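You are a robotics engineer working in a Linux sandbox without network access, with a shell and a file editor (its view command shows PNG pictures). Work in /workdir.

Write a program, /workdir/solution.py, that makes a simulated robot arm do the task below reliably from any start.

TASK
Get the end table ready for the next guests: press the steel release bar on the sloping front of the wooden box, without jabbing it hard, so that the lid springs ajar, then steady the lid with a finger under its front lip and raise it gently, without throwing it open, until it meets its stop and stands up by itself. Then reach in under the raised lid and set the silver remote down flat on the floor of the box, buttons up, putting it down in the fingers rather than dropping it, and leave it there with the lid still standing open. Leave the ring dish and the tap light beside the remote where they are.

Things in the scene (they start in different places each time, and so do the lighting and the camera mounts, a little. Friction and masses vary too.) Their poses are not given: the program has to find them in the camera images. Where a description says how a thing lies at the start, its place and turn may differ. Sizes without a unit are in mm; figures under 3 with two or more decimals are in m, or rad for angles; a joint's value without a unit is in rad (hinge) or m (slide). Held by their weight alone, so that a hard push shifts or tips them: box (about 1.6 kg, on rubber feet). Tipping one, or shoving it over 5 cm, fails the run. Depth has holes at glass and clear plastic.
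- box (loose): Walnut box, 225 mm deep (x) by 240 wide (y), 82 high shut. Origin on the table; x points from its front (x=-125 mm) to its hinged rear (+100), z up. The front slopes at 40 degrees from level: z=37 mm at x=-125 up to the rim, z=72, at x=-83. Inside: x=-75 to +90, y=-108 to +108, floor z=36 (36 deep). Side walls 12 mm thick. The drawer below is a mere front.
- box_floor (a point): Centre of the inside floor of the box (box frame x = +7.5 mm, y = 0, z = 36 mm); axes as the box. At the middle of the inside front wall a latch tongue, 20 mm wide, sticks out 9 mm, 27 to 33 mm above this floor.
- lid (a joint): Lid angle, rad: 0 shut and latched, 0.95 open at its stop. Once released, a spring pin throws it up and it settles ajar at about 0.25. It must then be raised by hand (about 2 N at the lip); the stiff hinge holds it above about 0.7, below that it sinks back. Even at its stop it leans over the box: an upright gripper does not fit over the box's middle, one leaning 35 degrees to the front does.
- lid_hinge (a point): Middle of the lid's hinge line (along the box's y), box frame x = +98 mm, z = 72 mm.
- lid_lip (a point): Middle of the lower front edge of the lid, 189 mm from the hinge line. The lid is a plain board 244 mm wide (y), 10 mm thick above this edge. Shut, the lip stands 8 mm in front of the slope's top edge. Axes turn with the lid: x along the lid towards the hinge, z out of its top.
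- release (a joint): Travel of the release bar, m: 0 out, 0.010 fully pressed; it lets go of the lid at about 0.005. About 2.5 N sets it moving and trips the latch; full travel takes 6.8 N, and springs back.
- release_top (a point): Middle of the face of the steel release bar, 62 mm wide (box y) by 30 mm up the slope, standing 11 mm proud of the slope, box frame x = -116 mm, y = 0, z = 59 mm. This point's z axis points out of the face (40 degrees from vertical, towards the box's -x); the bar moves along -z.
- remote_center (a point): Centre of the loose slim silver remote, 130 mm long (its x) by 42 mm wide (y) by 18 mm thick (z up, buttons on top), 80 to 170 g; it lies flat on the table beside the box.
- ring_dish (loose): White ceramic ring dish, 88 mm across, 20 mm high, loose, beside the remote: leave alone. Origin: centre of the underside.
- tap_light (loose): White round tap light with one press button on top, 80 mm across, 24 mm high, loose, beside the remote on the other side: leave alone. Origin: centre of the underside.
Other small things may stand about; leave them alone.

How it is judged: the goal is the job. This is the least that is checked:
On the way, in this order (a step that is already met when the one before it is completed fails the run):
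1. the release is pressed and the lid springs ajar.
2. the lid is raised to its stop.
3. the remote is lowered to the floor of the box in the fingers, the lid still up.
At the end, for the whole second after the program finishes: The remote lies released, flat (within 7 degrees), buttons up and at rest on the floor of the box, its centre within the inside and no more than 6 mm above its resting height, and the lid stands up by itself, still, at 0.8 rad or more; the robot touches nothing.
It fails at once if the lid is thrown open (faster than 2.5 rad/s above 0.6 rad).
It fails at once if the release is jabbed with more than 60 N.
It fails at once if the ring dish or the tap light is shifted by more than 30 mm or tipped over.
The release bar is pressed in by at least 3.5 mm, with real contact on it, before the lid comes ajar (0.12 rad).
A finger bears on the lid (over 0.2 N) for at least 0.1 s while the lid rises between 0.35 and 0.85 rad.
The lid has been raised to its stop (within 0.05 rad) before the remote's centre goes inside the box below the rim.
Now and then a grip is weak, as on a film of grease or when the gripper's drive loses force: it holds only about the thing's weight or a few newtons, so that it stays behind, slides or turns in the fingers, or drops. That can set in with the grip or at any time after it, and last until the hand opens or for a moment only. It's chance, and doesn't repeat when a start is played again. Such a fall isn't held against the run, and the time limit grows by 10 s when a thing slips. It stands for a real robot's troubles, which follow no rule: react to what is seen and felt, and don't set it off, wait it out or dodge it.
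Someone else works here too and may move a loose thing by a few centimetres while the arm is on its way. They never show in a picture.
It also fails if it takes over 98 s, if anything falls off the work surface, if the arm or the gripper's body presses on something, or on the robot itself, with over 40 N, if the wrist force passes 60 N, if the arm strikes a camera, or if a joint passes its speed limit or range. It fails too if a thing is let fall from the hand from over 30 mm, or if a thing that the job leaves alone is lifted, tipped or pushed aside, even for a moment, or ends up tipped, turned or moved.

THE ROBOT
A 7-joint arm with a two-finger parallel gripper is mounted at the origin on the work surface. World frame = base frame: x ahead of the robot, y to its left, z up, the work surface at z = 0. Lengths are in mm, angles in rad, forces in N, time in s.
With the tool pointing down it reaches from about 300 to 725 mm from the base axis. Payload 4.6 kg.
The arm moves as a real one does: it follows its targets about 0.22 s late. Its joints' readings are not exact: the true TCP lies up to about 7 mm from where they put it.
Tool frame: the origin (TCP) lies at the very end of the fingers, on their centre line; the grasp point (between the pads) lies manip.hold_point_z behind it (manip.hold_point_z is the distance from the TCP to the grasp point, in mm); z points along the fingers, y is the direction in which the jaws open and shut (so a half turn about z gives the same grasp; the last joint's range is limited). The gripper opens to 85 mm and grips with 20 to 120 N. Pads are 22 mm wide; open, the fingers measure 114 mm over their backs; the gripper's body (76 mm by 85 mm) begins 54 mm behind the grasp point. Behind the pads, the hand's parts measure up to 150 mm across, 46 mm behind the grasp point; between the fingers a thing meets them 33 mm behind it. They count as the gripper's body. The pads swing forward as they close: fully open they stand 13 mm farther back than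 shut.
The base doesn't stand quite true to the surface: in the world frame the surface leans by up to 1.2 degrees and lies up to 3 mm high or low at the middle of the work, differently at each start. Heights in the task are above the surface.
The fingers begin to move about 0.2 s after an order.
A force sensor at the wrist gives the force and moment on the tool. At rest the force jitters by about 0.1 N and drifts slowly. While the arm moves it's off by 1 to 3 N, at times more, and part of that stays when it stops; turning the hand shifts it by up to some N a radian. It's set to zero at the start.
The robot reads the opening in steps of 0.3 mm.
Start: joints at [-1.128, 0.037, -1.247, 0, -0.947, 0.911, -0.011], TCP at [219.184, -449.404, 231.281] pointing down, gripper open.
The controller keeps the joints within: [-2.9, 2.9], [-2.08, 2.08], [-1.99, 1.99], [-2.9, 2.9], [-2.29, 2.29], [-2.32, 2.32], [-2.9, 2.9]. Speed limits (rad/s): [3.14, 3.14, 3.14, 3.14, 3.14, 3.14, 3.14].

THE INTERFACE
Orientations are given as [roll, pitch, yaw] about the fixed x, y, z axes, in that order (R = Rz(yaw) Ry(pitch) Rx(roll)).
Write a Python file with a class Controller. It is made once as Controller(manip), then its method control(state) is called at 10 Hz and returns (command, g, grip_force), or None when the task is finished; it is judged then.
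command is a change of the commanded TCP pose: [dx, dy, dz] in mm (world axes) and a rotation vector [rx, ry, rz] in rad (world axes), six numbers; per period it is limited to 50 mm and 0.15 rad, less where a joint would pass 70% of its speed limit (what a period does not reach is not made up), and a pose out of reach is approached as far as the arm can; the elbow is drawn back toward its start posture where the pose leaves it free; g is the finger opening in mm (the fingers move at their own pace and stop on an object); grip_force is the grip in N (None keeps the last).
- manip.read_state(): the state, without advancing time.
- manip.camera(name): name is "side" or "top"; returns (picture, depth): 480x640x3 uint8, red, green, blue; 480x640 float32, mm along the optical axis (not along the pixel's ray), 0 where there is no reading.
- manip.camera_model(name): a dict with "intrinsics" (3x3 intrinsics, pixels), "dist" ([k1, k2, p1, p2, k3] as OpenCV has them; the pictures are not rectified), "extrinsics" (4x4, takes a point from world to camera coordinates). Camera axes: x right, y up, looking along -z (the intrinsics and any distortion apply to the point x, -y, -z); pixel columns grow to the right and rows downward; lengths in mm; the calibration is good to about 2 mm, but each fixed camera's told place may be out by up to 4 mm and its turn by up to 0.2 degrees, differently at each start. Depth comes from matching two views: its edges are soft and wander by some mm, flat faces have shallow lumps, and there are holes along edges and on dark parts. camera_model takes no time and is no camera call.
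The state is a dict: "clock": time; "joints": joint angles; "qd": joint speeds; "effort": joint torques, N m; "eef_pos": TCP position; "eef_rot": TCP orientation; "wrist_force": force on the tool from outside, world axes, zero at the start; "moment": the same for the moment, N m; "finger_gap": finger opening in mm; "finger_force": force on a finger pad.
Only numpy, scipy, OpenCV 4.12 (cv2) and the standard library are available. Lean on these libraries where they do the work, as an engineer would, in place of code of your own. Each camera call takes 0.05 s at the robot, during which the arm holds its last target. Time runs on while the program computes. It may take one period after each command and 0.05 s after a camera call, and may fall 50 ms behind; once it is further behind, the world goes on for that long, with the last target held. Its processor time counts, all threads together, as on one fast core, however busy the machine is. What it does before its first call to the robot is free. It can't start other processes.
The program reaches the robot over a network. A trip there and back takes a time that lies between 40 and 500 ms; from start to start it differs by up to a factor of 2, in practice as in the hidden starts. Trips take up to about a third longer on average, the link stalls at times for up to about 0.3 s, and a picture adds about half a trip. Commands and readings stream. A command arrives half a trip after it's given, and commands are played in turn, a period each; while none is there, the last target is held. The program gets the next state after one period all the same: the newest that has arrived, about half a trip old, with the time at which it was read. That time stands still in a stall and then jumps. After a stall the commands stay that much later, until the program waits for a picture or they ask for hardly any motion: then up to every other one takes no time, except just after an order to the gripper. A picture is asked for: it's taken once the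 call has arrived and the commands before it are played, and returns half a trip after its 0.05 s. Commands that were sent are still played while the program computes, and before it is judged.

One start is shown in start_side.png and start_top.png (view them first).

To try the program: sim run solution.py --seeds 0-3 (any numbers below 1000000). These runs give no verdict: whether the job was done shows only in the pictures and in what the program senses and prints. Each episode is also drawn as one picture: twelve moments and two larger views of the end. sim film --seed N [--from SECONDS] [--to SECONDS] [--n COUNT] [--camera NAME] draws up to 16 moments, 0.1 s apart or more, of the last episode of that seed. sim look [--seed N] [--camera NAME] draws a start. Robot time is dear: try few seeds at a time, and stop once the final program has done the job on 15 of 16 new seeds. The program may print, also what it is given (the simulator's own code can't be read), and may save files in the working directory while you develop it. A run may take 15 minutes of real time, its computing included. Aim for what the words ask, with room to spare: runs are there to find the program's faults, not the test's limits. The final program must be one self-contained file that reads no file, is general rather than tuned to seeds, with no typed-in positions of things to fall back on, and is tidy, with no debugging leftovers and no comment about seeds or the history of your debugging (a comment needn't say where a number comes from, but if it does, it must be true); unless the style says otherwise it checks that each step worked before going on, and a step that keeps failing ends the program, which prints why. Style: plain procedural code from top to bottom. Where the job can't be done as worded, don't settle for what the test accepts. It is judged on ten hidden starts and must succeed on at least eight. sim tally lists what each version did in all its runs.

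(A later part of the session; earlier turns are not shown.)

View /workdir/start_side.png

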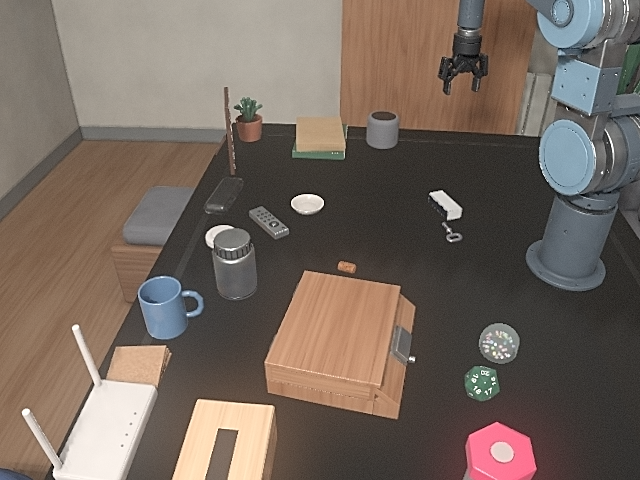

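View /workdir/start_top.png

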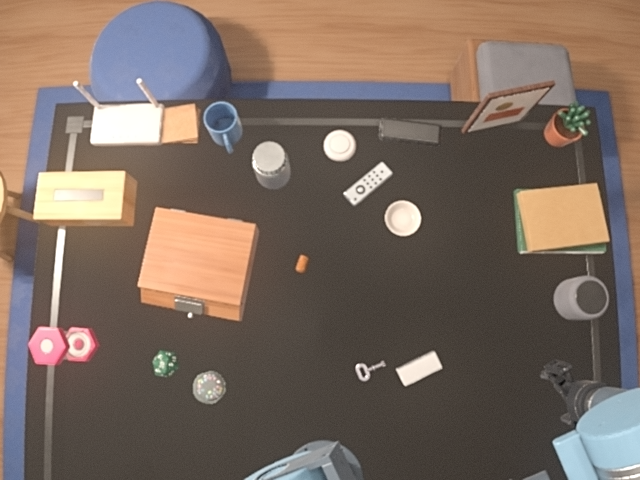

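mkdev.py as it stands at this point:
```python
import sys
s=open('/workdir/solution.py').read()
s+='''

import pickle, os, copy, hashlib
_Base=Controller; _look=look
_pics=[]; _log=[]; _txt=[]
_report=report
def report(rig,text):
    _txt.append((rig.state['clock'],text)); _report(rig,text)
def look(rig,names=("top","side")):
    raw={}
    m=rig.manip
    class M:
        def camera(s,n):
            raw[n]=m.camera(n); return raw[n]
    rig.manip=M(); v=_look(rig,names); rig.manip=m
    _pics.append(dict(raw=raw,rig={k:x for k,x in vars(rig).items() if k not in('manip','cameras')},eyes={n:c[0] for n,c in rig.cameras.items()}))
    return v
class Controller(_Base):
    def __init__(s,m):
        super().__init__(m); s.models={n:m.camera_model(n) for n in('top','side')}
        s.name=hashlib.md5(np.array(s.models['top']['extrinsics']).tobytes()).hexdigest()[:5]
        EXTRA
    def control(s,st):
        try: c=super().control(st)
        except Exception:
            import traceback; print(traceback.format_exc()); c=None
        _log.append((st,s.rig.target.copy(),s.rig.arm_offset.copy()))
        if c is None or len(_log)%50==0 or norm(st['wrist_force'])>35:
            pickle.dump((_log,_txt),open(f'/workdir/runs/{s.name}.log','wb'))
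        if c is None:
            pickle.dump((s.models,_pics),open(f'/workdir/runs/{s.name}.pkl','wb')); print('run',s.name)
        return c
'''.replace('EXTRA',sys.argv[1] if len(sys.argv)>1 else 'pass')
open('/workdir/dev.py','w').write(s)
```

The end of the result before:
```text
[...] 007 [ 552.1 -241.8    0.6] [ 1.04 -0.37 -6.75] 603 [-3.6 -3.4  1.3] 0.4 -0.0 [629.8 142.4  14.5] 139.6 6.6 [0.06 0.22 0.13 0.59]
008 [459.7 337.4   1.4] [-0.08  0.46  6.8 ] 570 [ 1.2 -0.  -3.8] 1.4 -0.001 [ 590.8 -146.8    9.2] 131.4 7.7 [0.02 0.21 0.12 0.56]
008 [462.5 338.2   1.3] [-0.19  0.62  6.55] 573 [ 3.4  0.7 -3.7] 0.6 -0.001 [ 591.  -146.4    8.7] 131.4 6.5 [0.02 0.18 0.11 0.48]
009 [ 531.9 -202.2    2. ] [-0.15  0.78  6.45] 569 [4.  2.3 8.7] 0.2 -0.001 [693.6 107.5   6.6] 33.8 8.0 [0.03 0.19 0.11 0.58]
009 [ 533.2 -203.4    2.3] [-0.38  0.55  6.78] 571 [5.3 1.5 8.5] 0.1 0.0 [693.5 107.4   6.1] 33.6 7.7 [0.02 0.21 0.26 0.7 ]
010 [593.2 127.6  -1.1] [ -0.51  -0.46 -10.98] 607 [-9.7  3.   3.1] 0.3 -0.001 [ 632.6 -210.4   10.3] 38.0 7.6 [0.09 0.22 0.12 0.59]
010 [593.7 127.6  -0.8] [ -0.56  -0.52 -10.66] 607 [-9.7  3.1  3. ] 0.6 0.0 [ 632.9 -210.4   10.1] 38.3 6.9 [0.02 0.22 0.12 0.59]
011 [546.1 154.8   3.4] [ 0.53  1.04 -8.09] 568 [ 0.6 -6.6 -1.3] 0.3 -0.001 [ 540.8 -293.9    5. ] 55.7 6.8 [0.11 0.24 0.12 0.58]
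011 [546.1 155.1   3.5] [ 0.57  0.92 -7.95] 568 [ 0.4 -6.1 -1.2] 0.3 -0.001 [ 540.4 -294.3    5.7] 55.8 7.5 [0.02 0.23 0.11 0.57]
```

```bash
cd /workdir; python3 mkdev.py 's.rig.probe=9'; sim run dev.py --seeds 0-1
```

```text
seed 0: ran (55.85 s, 1.68 s of it while the program computed)
  peaks (forces smoothed over 0.04 s; joint_speed as a share of its limit): {'wrist_N': 21.76, 'joint_speed': 0.49}
  printed:
      0.1 s  box at [608. 145.   4.], turned 349.0 deg
     12.8 s  pressed the release, lid at 0.24 rad
     18.6 s  lid on the finger at 0.890 rad, lean 50
     21.6 s  felt True
     23.4 s  lid stands at 0.949 rad
     23.4 s  grasp options [(20, 28)]
     28.8 s  remote moved [-0.8   0.46  0.37  0.    0.03 -0.01] offset [ 2.6  3.7 -1.4]
     37.0 s  touched at -7.4
     39.3 s  gripped 41.4 26.7
     43.8 s  in hand [ 1.35  -2.615  2.056 -0.106  0.061  0.065] 701 lid 0.951
     50.0 s  set down True [12.3 -0.1 49.8]
     53.6 s  final [ 7.9200e+00  2.1520e+00  4.4252e+01 -5.8000e-02 -1.4000e-02 -3.3000e-02] 501 lid 0.953
    run 06f31
seed 1: ran (59.29 s, 1.51 s of it while the program computed)
  peaks (forces smoothed over 0.04 s; joint_speed as a share of its limit): {'wrist_N': 14.52, 'joint_speed': 0.5}
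  printed:
      0.1 s  box at [ 568. -196.   -6.], turned 10.8 deg
     11.8 s  pressed the release, lid at 0.23 rad
     17.2 s  lid on the finger at 0.863 rad, lean 50
     20.9 s  felt False
     22.4 s  lid stands at 0.910 rad
     25.7 s  lid on the finger at 0.937 rad, lean 50
     26.8 s  felt True
     28.5 s  lid stands at 0.945 rad
     28.5 s  grasp options [(18, 23)]
     33.4 s  remote moved [-0.14  0.18 -0.89 -0.   -0.01  0.  ] offset [-5.1  3.5 -8.2]
     41.4 s  touched at -7.6
     43.7 s  gripped 41.4 26.6
     49.1 s  in hand [-2.102 -0.409  4.254  0.164  0.07  -0.029] 509 lid 0.946
     53.9 s  set down True [12.2 -0.4 52.1]
     57.4 s  final [ 1.2210e+00 -3.9050e+00  4.2806e+01  2.6000e-01 -6.0000e-02 -9.0000e-03] 418 lid 0.942
    run 930d1
seed 0 drawn, picture: /workdir/pics/film_16_0.png
seed 1 drawn, picture: /workdir/pics/film_16_1.png
2 run
```

View /workdir/pics/film_16_0.png

```bash
cd /workdir; cat > tr.py <<'E'
import pickle,sys,numpy as np
log,txt=pickle.load(open(f'runs/{sys.argv[1]}.log','rb'))
for a,b in zip(sys.argv[2::2],sys.argv[3::2]):
  for st,tg,off in log:
    if float(a)<=st['clock']<=float(b): print('%.2f'%st['clock'],st['eef_pos'].round(1),(tg[:3,3]-st['eef_pos']).round(1),st['wrist_force'].round(1),'%.1f %.1f'%(st['finger_gap'],st['finger_force']))
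  print()
E
python3 tr.py 06f31 7.5 12 17.5 22.3 36.3 40 49 51.5
```

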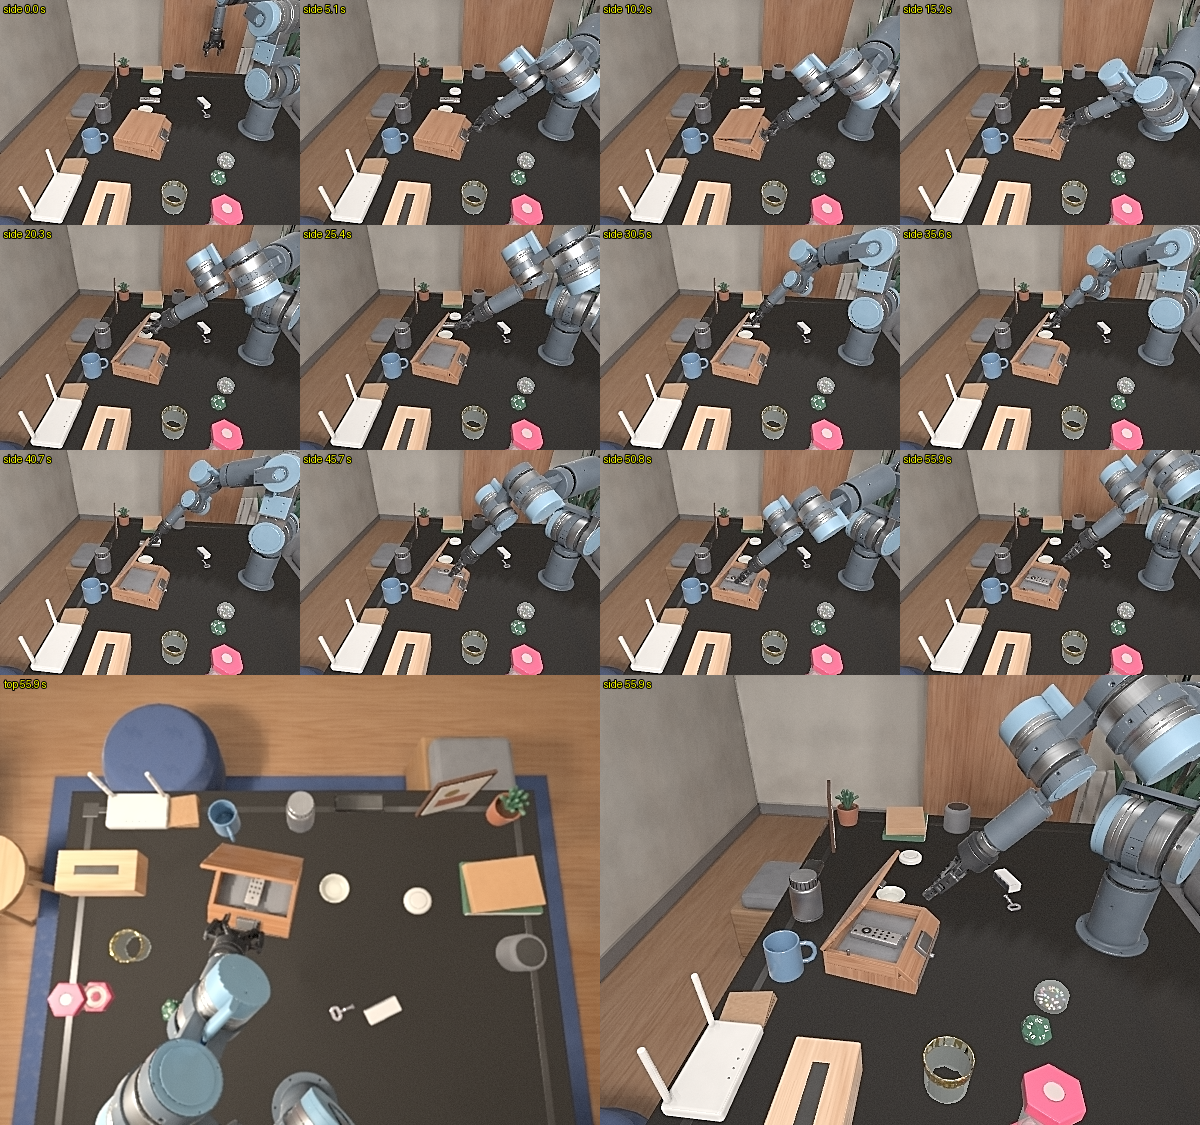

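```text
7.59 [491.5 168.6  68. ] [ 2.4 -0.3 -3.2] [-2.7 -1.2 -2.3] 0.0 0.0
7.70 [492.1 168.5  67.3] [ 2.3 -0.3 -3.2] [-2.8 -1.2 -2.2] 0.0 0.0
7.79 [492.5 168.4  66.8] [ 2.4 -0.3 -3.3] [-2.6 -1.  -2.4] 0.0 0.0
7.88 [492.9 168.3  66.3] [ 2.5 -0.3 -3.3] [-2.8 -1.4 -2. ] 0.0 0.0
8.00 [493.5 168.2  65.6] [-0.   0.2 -0.3] [-5.1 -0.7  0.3] -0.0 1.7
8.10 [494.  168.1  65. ] [-0.   0.1 -0.3] [-4.7 -0.5  0.4] -0.0 1.6
8.20 [494.5 168.   64.4] [-0.   0.1 -0.3] [-4.9 -0.8  0.2] -0.0 1.6
8.29 [494.9 168.   63.9] [ 0.1  0.1 -0.5] [-5.  -0.9 -0.1] -0.0 1.6
8.38 [494.9 168.   64. ] [ 0.6 -0.  -1.2] [-6.5 -1.5 -1.9] -0.0 1.2
8.50 [494.8 167.9  64.6] [ 1.2 -0.  -2.4] [-2.6 -1.1 -2.2] 0.0 0.0
8.57 [494.7 167.8  64.7] [ 1.7 -0.  -3. ] [-2.8 -1.3 -2.2] 0.0 0.0
8.69 [494.7 167.8  64.5] [ 1.9  0.  -2.9] [-2.9 -1.2 -2.1] 0.0 0.0
8.80 [494.8 167.7  63.8] [ 2.1 -0.  -2.7] [-2.5 -2.7  2.4] -0.0 1.6
8.90 [495.3 167.7  63.2] [ 2.1 -0.1 -2.7] [-3.2 -3.2  2. ] -0.0 1.6
9.00 [495.8 167.6  62.6] [ 2.1 -0.1 -2.6] [-3.6 -3.5  1.8] -0.0 1.6
9.10 [496.2 167.5  62.1] [ 1.7  0.  -2.2] [-3.9 -3.3  1.4] -0.0 1.6
9.18 [496.5 167.5  61.8] [ 1.4  0.  -1.9] [-3.9 -3.6  1.3] -0.0 1.5
9.29 [496.9 167.4  61.3] [ 1.   0.1 -1.4] [-5.  -3.5  2.1] -0.0 2.3
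9.40 [497.4 167.4  60.7] [ 0.5  0.2 -0.8] [-5.7 -3.7  2.2] -0.0 2.5
9.45 [497.5 167.3  60.5] [ 0.3  0.2 -0.6] [-5.9 -3.6  2.2] -0.0 2.6
9.59 [497.8 167.3  60.3] [ 0.1  0.2 -0.3] [-6.2 -3.8  2.2] -0.0 2.6
9.68 [497.8 167.3  60.2] [ 0.   0.2 -0.3] [-6.4 -4.   2. ] -0.0 2.7
9.79 [497.9 167.3  60.2] [-0.   0.2 -0.2] [-6.8 -3.9  1.9] -0.0 2.7
9.90 [497.9 167.3  60.2] [-0.   0.2 -0.2] [-7.  -4.1  1.7] -0.0 2.7
9.99 [497.9 167.3  60.2] [-0.   0.2 -0.2] [-7.  -4.2  1.8] -0.0 2.7
10.09 [497.9 167.3  60.2] [-0.   0.2 -0.2] [-7.1 -4.3  2. ] -0.0 2.7
10.18 [497.9 167.3  60.2] [-0.   0.2 -0.2] [-6.9 -4.3  1.6] -0.0 2.7
10.30 [497.9 167.3  60.1] [-0.   0.2 -0.2] [-7.  -4.4  1.9] -0.0 2.7
10.38 [497.9 167.3  60.2] [-0.   0.2 -0.2] [-7.1 -4.3  1.8] -0.0 2.7
10.49 [497.9 167.3  60.2] [-0.   0.2 -0.2] [-7.1 -4.5  1.7] -0.0 2.7
10.59 [497.9 167.3  60.2] [-0.   0.2 -0.2] [-6.8 -4.2  1.9] -0.0 2.7
10.70 [497.9 167.3  60.2] [-0.   0.2 -0.2] [-6.8 -4.2  1.8] -0.0 2.7
10.80 [497.9 167.3  60.2] [-0.   0.2 -0.2] [-7.  -4.2  1.7] -0.0 2.7
10.90 [497.9 167.3  60.2] [-0.   0.2 -0.2] [-6.9 -4.2  2. ] -0.0 2.7
10.98 [497.9 167.3  60.2] [-0.   0.2 -0.2] [-6.8 -4.3  1.9] -0.0 2.7
11.08 [497.9 167.3  60.2] [-0.   0.2 -0.2] [-6.9 -4.4  1.7] -0.0 2.7
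11.19 [497.9 167.3  60.2] [-0.   0.2 -0.2] [-7.  -4.2  1.9] -0.0 2.7
11.28 [497.9 167.3  60.2] [-0.   0.2 -0.2] [-6.9 -4.4  1.7] -0.0 2.7
11.40 [497.9 167.3  60.2] [-0.   0.2 -0.2] [-7.1 -4.4  2.1] -0.0 2.7
11.49 [497.9 167.3  60.2] [-1.2  0.4  1.2] [-7.1 -4.3  2. ] -0.0 2.7
11.60 [497.9 167.3  60.2] [-3.5  0.9  4. ] [-7.1 -4.3  1.8] -0.0 2.7
11.69 [497.9 167.3  60.2] [-7.   1.5  8.3] [-7.2 -4.2  1.9] -0.0 2.7
11.78 [497.9 167.3  60.2] [-11.7   2.4  14. ] [-6.7 -4.3  1.8] -0.0 2.7
11.90 [497.9 167.4  60.4] [-16.3   3.2  19.4] [-9.1 -5.1 -0.4] -0.0 2.6
12.00 [497.2 167.9  61.9] [-19.1   3.4  22.2] [-8.1 -4.5 -0.9] -0.0 2.2

17.56 [565.8 152.8 167.4] [16.5 -3.1 19.3] [-10.3   0.3  -0.8] -0.0 3.8
17.62 [567.7 152.4 170. ] [18.  -3.3 20.1] [-10.1   0.3  -0.2] -0.0 3.8
17.75 [571.5 151.6 174.8] [16.8 -3.1 17.8] [-10.6  -0.2   0.6] -0.0 3.9
17.84 [574.3 151.  178.2] [15.7 -2.8 16.1] [-10.5  -0.    1.3] -0.0 4.0
17.94 [577.5 150.3 181.9] [13.4 -2.3 13.2] [-10.9  -0.1   2.1] -0.0 4.1
18.06 [581.4 149.5 186. ] [ 9.6 -1.5  9. ] [-11.2  -0.6   2.3] -0.0 4.2
18.14 [584.  148.9 188.8] [ 6.9 -1.   6.3] [-11.9  -0.9   3.2] -0.0 4.3
18.25 [586.9 148.3 191.7] [ 4.1 -0.4  3.4] [-12.1  -1.2   3.6] -0.0 4.4
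18.36 [589.2 148.  194.3] [ 1.7 -0.   0.8] [-8.5 -2.9  1.2] -0.0 2.8
18.38 [589.4 147.9 194.6] [1.5 0.  0.5] [-8.4 -2.8  1. ] -0.0 2.8
18.56 [590.8 147.6 196. ] [ 0.6  0.2 -0.5] [-8.9 -2.9  0.9] -0.0 2.8
19.30 [591.2 147.5 196.4] [ 0.7  0.2 -0.5] [-8.6 -2.9  0.8] -0.0 2.7
19.40 [591.2 147.5 196.4] [ 1.2  0.1 -0.2] [-8.6 -3.1  0.8] -0.0 2.7
19.50 [591.2 147.5 196.4] [1.6 0.1 0.2] [-8.6 -2.3  0.7] -0.0 2.8
19.58 [591.3 147.5 196.5] [ 1.9 -0.   0.4] [-8.6 -2.4  0.9] -0.0 2.9
19.68 [591.7 147.4 196.8] [ 2.  -0.   0.5] [-9.4 -2.5  1.4] -0.0 3.1
19.79 [592.1 147.3 197.2] [ 2.  -0.   0.5] [-10.   -2.5   2.1] -0.0 3.4
19.89 [592.6 147.2 197.6] [ 2.  -0.   0.4] [-10.4  -2.7   2.7] -0.0 3.6
19.99 [593.1 147.2 198. ] [ 2.  -0.1  0.4] [-10.5  -2.7   3.2] -0.0 3.7
20.08 [593.5 147.1 198.4] [ 2.1 -0.   0.4] [-11.3  -2.7   3.5] -0.0 3.9
20.18 [594.  147.  198.8] [ 2.  -0.1  0.3] [-11.4  -2.7   4.1] -0.0 4.1
20.29 [594.5 146.9 199.3] [ 2.  -0.   0.3] [-11.8  -2.8   4.6] -0.0 4.2
20.39 [595.  147.  199.5] [ 2.  -0.3  0.4] [-8.3 -2.3  1.1] -0.0 2.7
20.48 [595.4 146.9 199.8] [ 2.  -0.3  0.5] [-8.5 -2.   1. ] -0.0 2.8
20.59 [595.9 146.8 200.2] [ 2.  -0.3  0.4] [-8.2 -2.1  1.4] -0.0 2.9
20.69 [596.4 146.8 200.6] [ 1.9 -0.3  0.4] [-7.9 -1.9  1.1] -0.0 2.7
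20.78 [596.8 146.7 200.9] [ 2.  -0.3  0.5] [-8.8 -2.   1.4] -0.0 2.9
20.87 [597.2 146.6 201.3] [ 2.1 -0.4  0.5] [-7.8 -1.6  0.5] -0.0 2.5
20.98 [597.7 146.5 201.7] [ 2.  -0.3  0.4] [-8.5 -2.   1.4] -0.0 2.8
21.10 [598.3 146.4 202.1] [ 1.9 -0.4  0.4] [-7.9 -1.6  1. ] -0.0 2.6
21.20 [598.6 146.3 202.4] [ 2.  -0.3  0.5] [-11.1  -0.5   0.4] -0.0 4.2
21.30 [598.9 146.3 202.5] [ 2.  -0.4  0.6] [-9.4 -0.4 -2. ] -0.0 3.5
21.38 [599.2 146.2 202.6] [ 1.7 -0.3  0.5] [-8.7 -0.6 -3.3] -0.0 3.2
21.50 [599.6 146.1 202.7] [-0.1  0.1 -0.7] [-7.8 -0.2 -6.1] -0.0 2.8
21.59 [600.  146.  202.9] [-1.8  0.4 -2.6] [-7.4 -0.3 -6.9] -0.0 2.7
21.69 [600.3 146.  203.2] [-5.   1.1 -6.2] [-7.4 -0.1 -6.2] -0.0 2.7
21.77 [600.5 145.9 203.3] [-9.8  2.  -7.1] [-7.1 -0.5 -6.3] -0.0 2.6
21.88 [600.3 146.  203. ] [-16.5   3.3  -1.6] [-4.2 -1.1 -2.5] -0.0 1.0
21.98 [599.6 146.  202.2] [-22.7   4.6   4.5] [-2.3 -1.3 -2.4] 0.0 0.0
22.09 [597.5 146.3 199.9] [-27.6   5.6  11.9] [-2.1 -1.6 -2.4] 0.0 0.0
22.15 [595.9 147.1 198.8] [-32.9   6.2  18.2] [-2.2 -1.2 -3.2] 0.0 0.0
22.15 [595.9 147.1 198.8] [-39.9   7.5  23.4] [-2.2 -1.2 -3.2] 0.0 0.0

36.36 [ 612.3 -222.4    4.1] [-0.1  0.2 -1.7] [-3.6 -1.7 -2. ] 70.0 0.0
36.47 [ 612.3 -222.4    3.8] [-0.   0.1 -1.7] [-3.5 -1.7 -1.8] 70.0 0.0
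36.57 [ 612.3 -222.3    3.5] [-0.   0.1 -1.7] [-3.6 -1.6 -1.8] 70.0 0.0
36.67 [ 612.2 -222.3    3.2] [-0.   0.  -1.7] [-3.4 -1.7 -1.7] 70.0 0.0
36.77 [ 612.3 -222.3    3. ] [-0.1  0.  -1.7] [-4.2 -1.9 -0.5] 70.0 0.7
36.87 [ 612.4 -222.3    2.9] [-0.1  0.  -0.2] [-6.8 -1.8  2.7] 70.0 2.3
36.95 [ 612.4 -222.3    2.8] [-0.2  0.   0.6] [-8.9 -1.5  6.4] 70.0 4.0
37.06 [ 612.5 -222.3    2.7] [-0.3  0.   1.9] [-13.   -1.5  10.7] 70.0 6.3
37.17 [ 612.6 -222.3    2.6] [-0.4  0.   3.9] [-17.3  -1.3  15.1] 70.0 8.4
37.27 [ 612.6 -222.3    2.6] [-0.4 -0.   5.7] [-17.6  -1.5  14.9] 70.0 8.4
37.37 [ 612.6 -222.4    2.8] [-0.4 -0.   6.8] [-14.1  -0.3   8.3] 70.0 4.9
37.48 [ 612.6 -222.6    3.2] [-0.4  0.2  6.9] [-3.3 -1.8 -2.1] 70.0 0.0
37.58 [ 612.  -222.4    3.9] [ 0.2 -0.   6.3] [-3.6 -1.8 -2.1] 70.0 0.0
37.67 [ 611.8 -222.3    5.4] [ 0.4 -0.1  4.8] [-3.5 -1.8 -1.9] 70.0 0.0
37.76 [ 612.  -222.5    7.2] [0.2 0.1 3. ] [-3.6 -1.8 -1.9] 70.0 0.0
37.85 [ 612.1 -222.5    8.6] [0.1 0.2 1.5] [-3.8 -1.8 -1.7] 70.0 0.0
37.96 [ 612.2 -222.6    9.6] [-0.   0.2  0.5] [-3.3 -1.8 -1.9] 70.0 0.0
38.07 [ 612.2 -222.6   10.1] [-0.   0.2  0.1] [-3.7 -1.5 -2.1] 70.0 0.0
38.15 [ 612.2 -222.5   10.2] [-0.   0.1 -0. ] [-3.6 -1.7 -2. ] 70.0 0.0
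38.27 [ 612.2 -222.4   10.3] [ 0.  -0.  -0.1] [-3.4 -1.7 -2.2] 70.0 0.0
38.36 [ 612.2 -222.2   10.3] [ 0.  -0.1 -0.2] [-3.6 -1.8 -2. ] 70.0 0.0
38.48 [ 612.3 -222.4   10.5] [-0.1 -0.  -0.3] [-3.4 -1.7 -2. ] 58.2 0.0
38.57 [ 612.4 -222.6   10.6] [-0.2  0.2 -0.5] [-3.5 -1.7 -1.4] 44.3 0.0
38.66 [ 612.6 -222.7   10.8] [-0.3  0.3 -0.7] [-3.6 -1.6 -2.3] 41.4 26.2
38.77 [ 612.6 -222.8   10.8] [-0.4  0.4 -0.7] [-3.7 -1.3 -1.2] 41.4 26.3
38.88 [ 612.6 -222.8   10.8] [-0.4  0.4 -0.7] [-3.9 -0.9  0.3] 41.4 26.4
38.97 [ 612.6 -222.8   10.8] [-0.4  0.4 -0.6] [-3.6 -0.8  1.5] 41.4 26.5
39.07 [ 612.6 -222.8   10.8] [-0.4  0.4 -0.6] [-3.3 -0.6  3. ] 41.4 26.6
39.17 [ 612.6 -222.8   10.8] [-0.4  0.4 -0.6] [-3.2 -0.5  3.4] 41.4 26.7
39.27 [ 612.6 -222.8   10.8] [-0.4  0.4  1.5] [-3.2 -0.5  3.3] 41.4 26.7
39.36 [ 612.6 -222.8   10.8] [-0.4  0.3  5.6] [-3.2 -0.3  3.4] 41.4 26.7
39.47 [ 612.6 -222.8   10.8] [-0.4  0.2 11.9] [-3.1 -0.5  3.4] 41.4 26.7
39.57 [ 612.6 -222.8   10.8] [-0.4  0.1 20.2] [-2.9 -0.9  1.7] 41.4 26.5
39.67 [ 612.3 -222.6   11. ] [-0.1 -0.2 28.4] [-3.5 -1.4 -3.5] 41.4 26.1
39.77 [ 611.8 -222.5   12.3] [ 0.4 -0.4 35.4] [-3.8 -1.8 -3.7] 41.4 26.1
39.86 [ 611.6 -222.3   15.3] [ 0.6 -0.8 38.6] [-3.6 -1.6 -3.8] 41.4 26.1
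39.97 [ 611.9 -222.5   21.9] [ 0.3 -0.6 36.2] [-3.8 -1.6 -3.8] 41.4 26.1

49.09 [634.1 141.8  58.7] [-0.1  0.2 -1.7] [-2.5 -0.8 -3. ] 41.4 26.1
49.20 [634.1 141.8  58.5] [-0.1  0.2 -1.7] [-2.5 -0.7 -3.1] 41.4 26.1
49.30 [634.1 141.7  58.3] [-0.1  0.2 -1.7] [-2.3 -0.8 -2.8] 41.4 26.1
49.40 [634.1 141.8  58. ] [-0.1  0.2 -1.7] [-2.5 -1.  -3. ] 41.4 26.1
49.49 [634.1 141.8  57.8] [-0.1  0.2 -1.7] [-2.5 -0.9 -2.9] 41.4 26.1
49.60 [634.1 141.8  57.5] [-0.1  0.2 -1.7] [-2.4 -0.5 -2.6] 41.4 26.1
49.71 [634.2 141.8  57.3] [-0.1  0.2 -1.7] [-2.4 -0.9 -2.2] 41.4 26.2
49.80 [634.2 141.8  57.1] [-0.2  0.2 -1.7] [-2.4 -1.  -1.4] 41.4 26.3
49.90 [634.2 141.8  56.9] [-0.2  0.1 -0.2] [-2.5 -1.  -0.6] 41.4 26.4
50.00 [634.3 141.8  56.7] [-0.2  0.1  0. ] [-2.3 -1.2  0.3] 41.4 26.4
50.09 [634.3 141.9  56.5] [-0.3  0.1  0.2] [-2.1 -1.   1. ] 41.4 26.5
50.21 [634.4 141.9  56.3] [-0.3  0.1  0.4] [-2.  -1.2  2.6] 41.4 26.6
50.28 [634.4 141.9  56.2] [-0.3  0.1  0.5] [-1.8 -1.3  2.6] 41.4 26.6
50.39 [634.4 141.9  56.2] [-0.3  0.1  0.5] [-2.  -1.1  2.5] 41.4 26.6
50.51 [634.2 142.   56.2] [-0.2 -0.1  0.5] [-2.7 -0.6 -1.9] 47.3 0.0
50.61 [633.9 142.1  56.2] [ 0.1 -0.1  0.6] [-2.6 -0.7 -1.7] 61.1 0.0
50.71 [633.8 141.9  56.3] [0.2 0.  0.5] [-2.6 -0.8 -1.8] 61.9 0.0
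50.73 [633.8 141.9  56.3] [0.2 0.1 0.5] [-2.6 -0.8 -1.7] 61.9 0.0
50.90 [633.8 141.8  56.5] [0.2 0.1 0.3] [-2.6 -1.  -2. ] 61.9 0.0
51.00 [633.9 141.9  56.7] [-1.8  0.3  2.3] [-2.4 -0.9 -1.7] 61.9 0.0
51.08 [634.  141.9  56.8] [-5.6  0.7  6.7] [-2.3 -0.8 -1.8] 61.9 0.0
51.21 [634.  141.9  56.9] [-11.4   1.4  13.3] [-2.5 -1.  -1.7] 61.9 0.0
51.30 [634.  141.9  56.9] [-19.    2.3  22.2] [-2.4 -0.8 -1.8] 61.9 0.0
51.39 [634.  141.8  57.3] [-26.6   3.3  30.8] [-2.4 -0.7 -2. ] 61.9 0.0
51.49 [633.5 141.9  59.3] [-33.6   4.2  37.7] [-2.  -0.4 -2.1] 61.9 0.0
```

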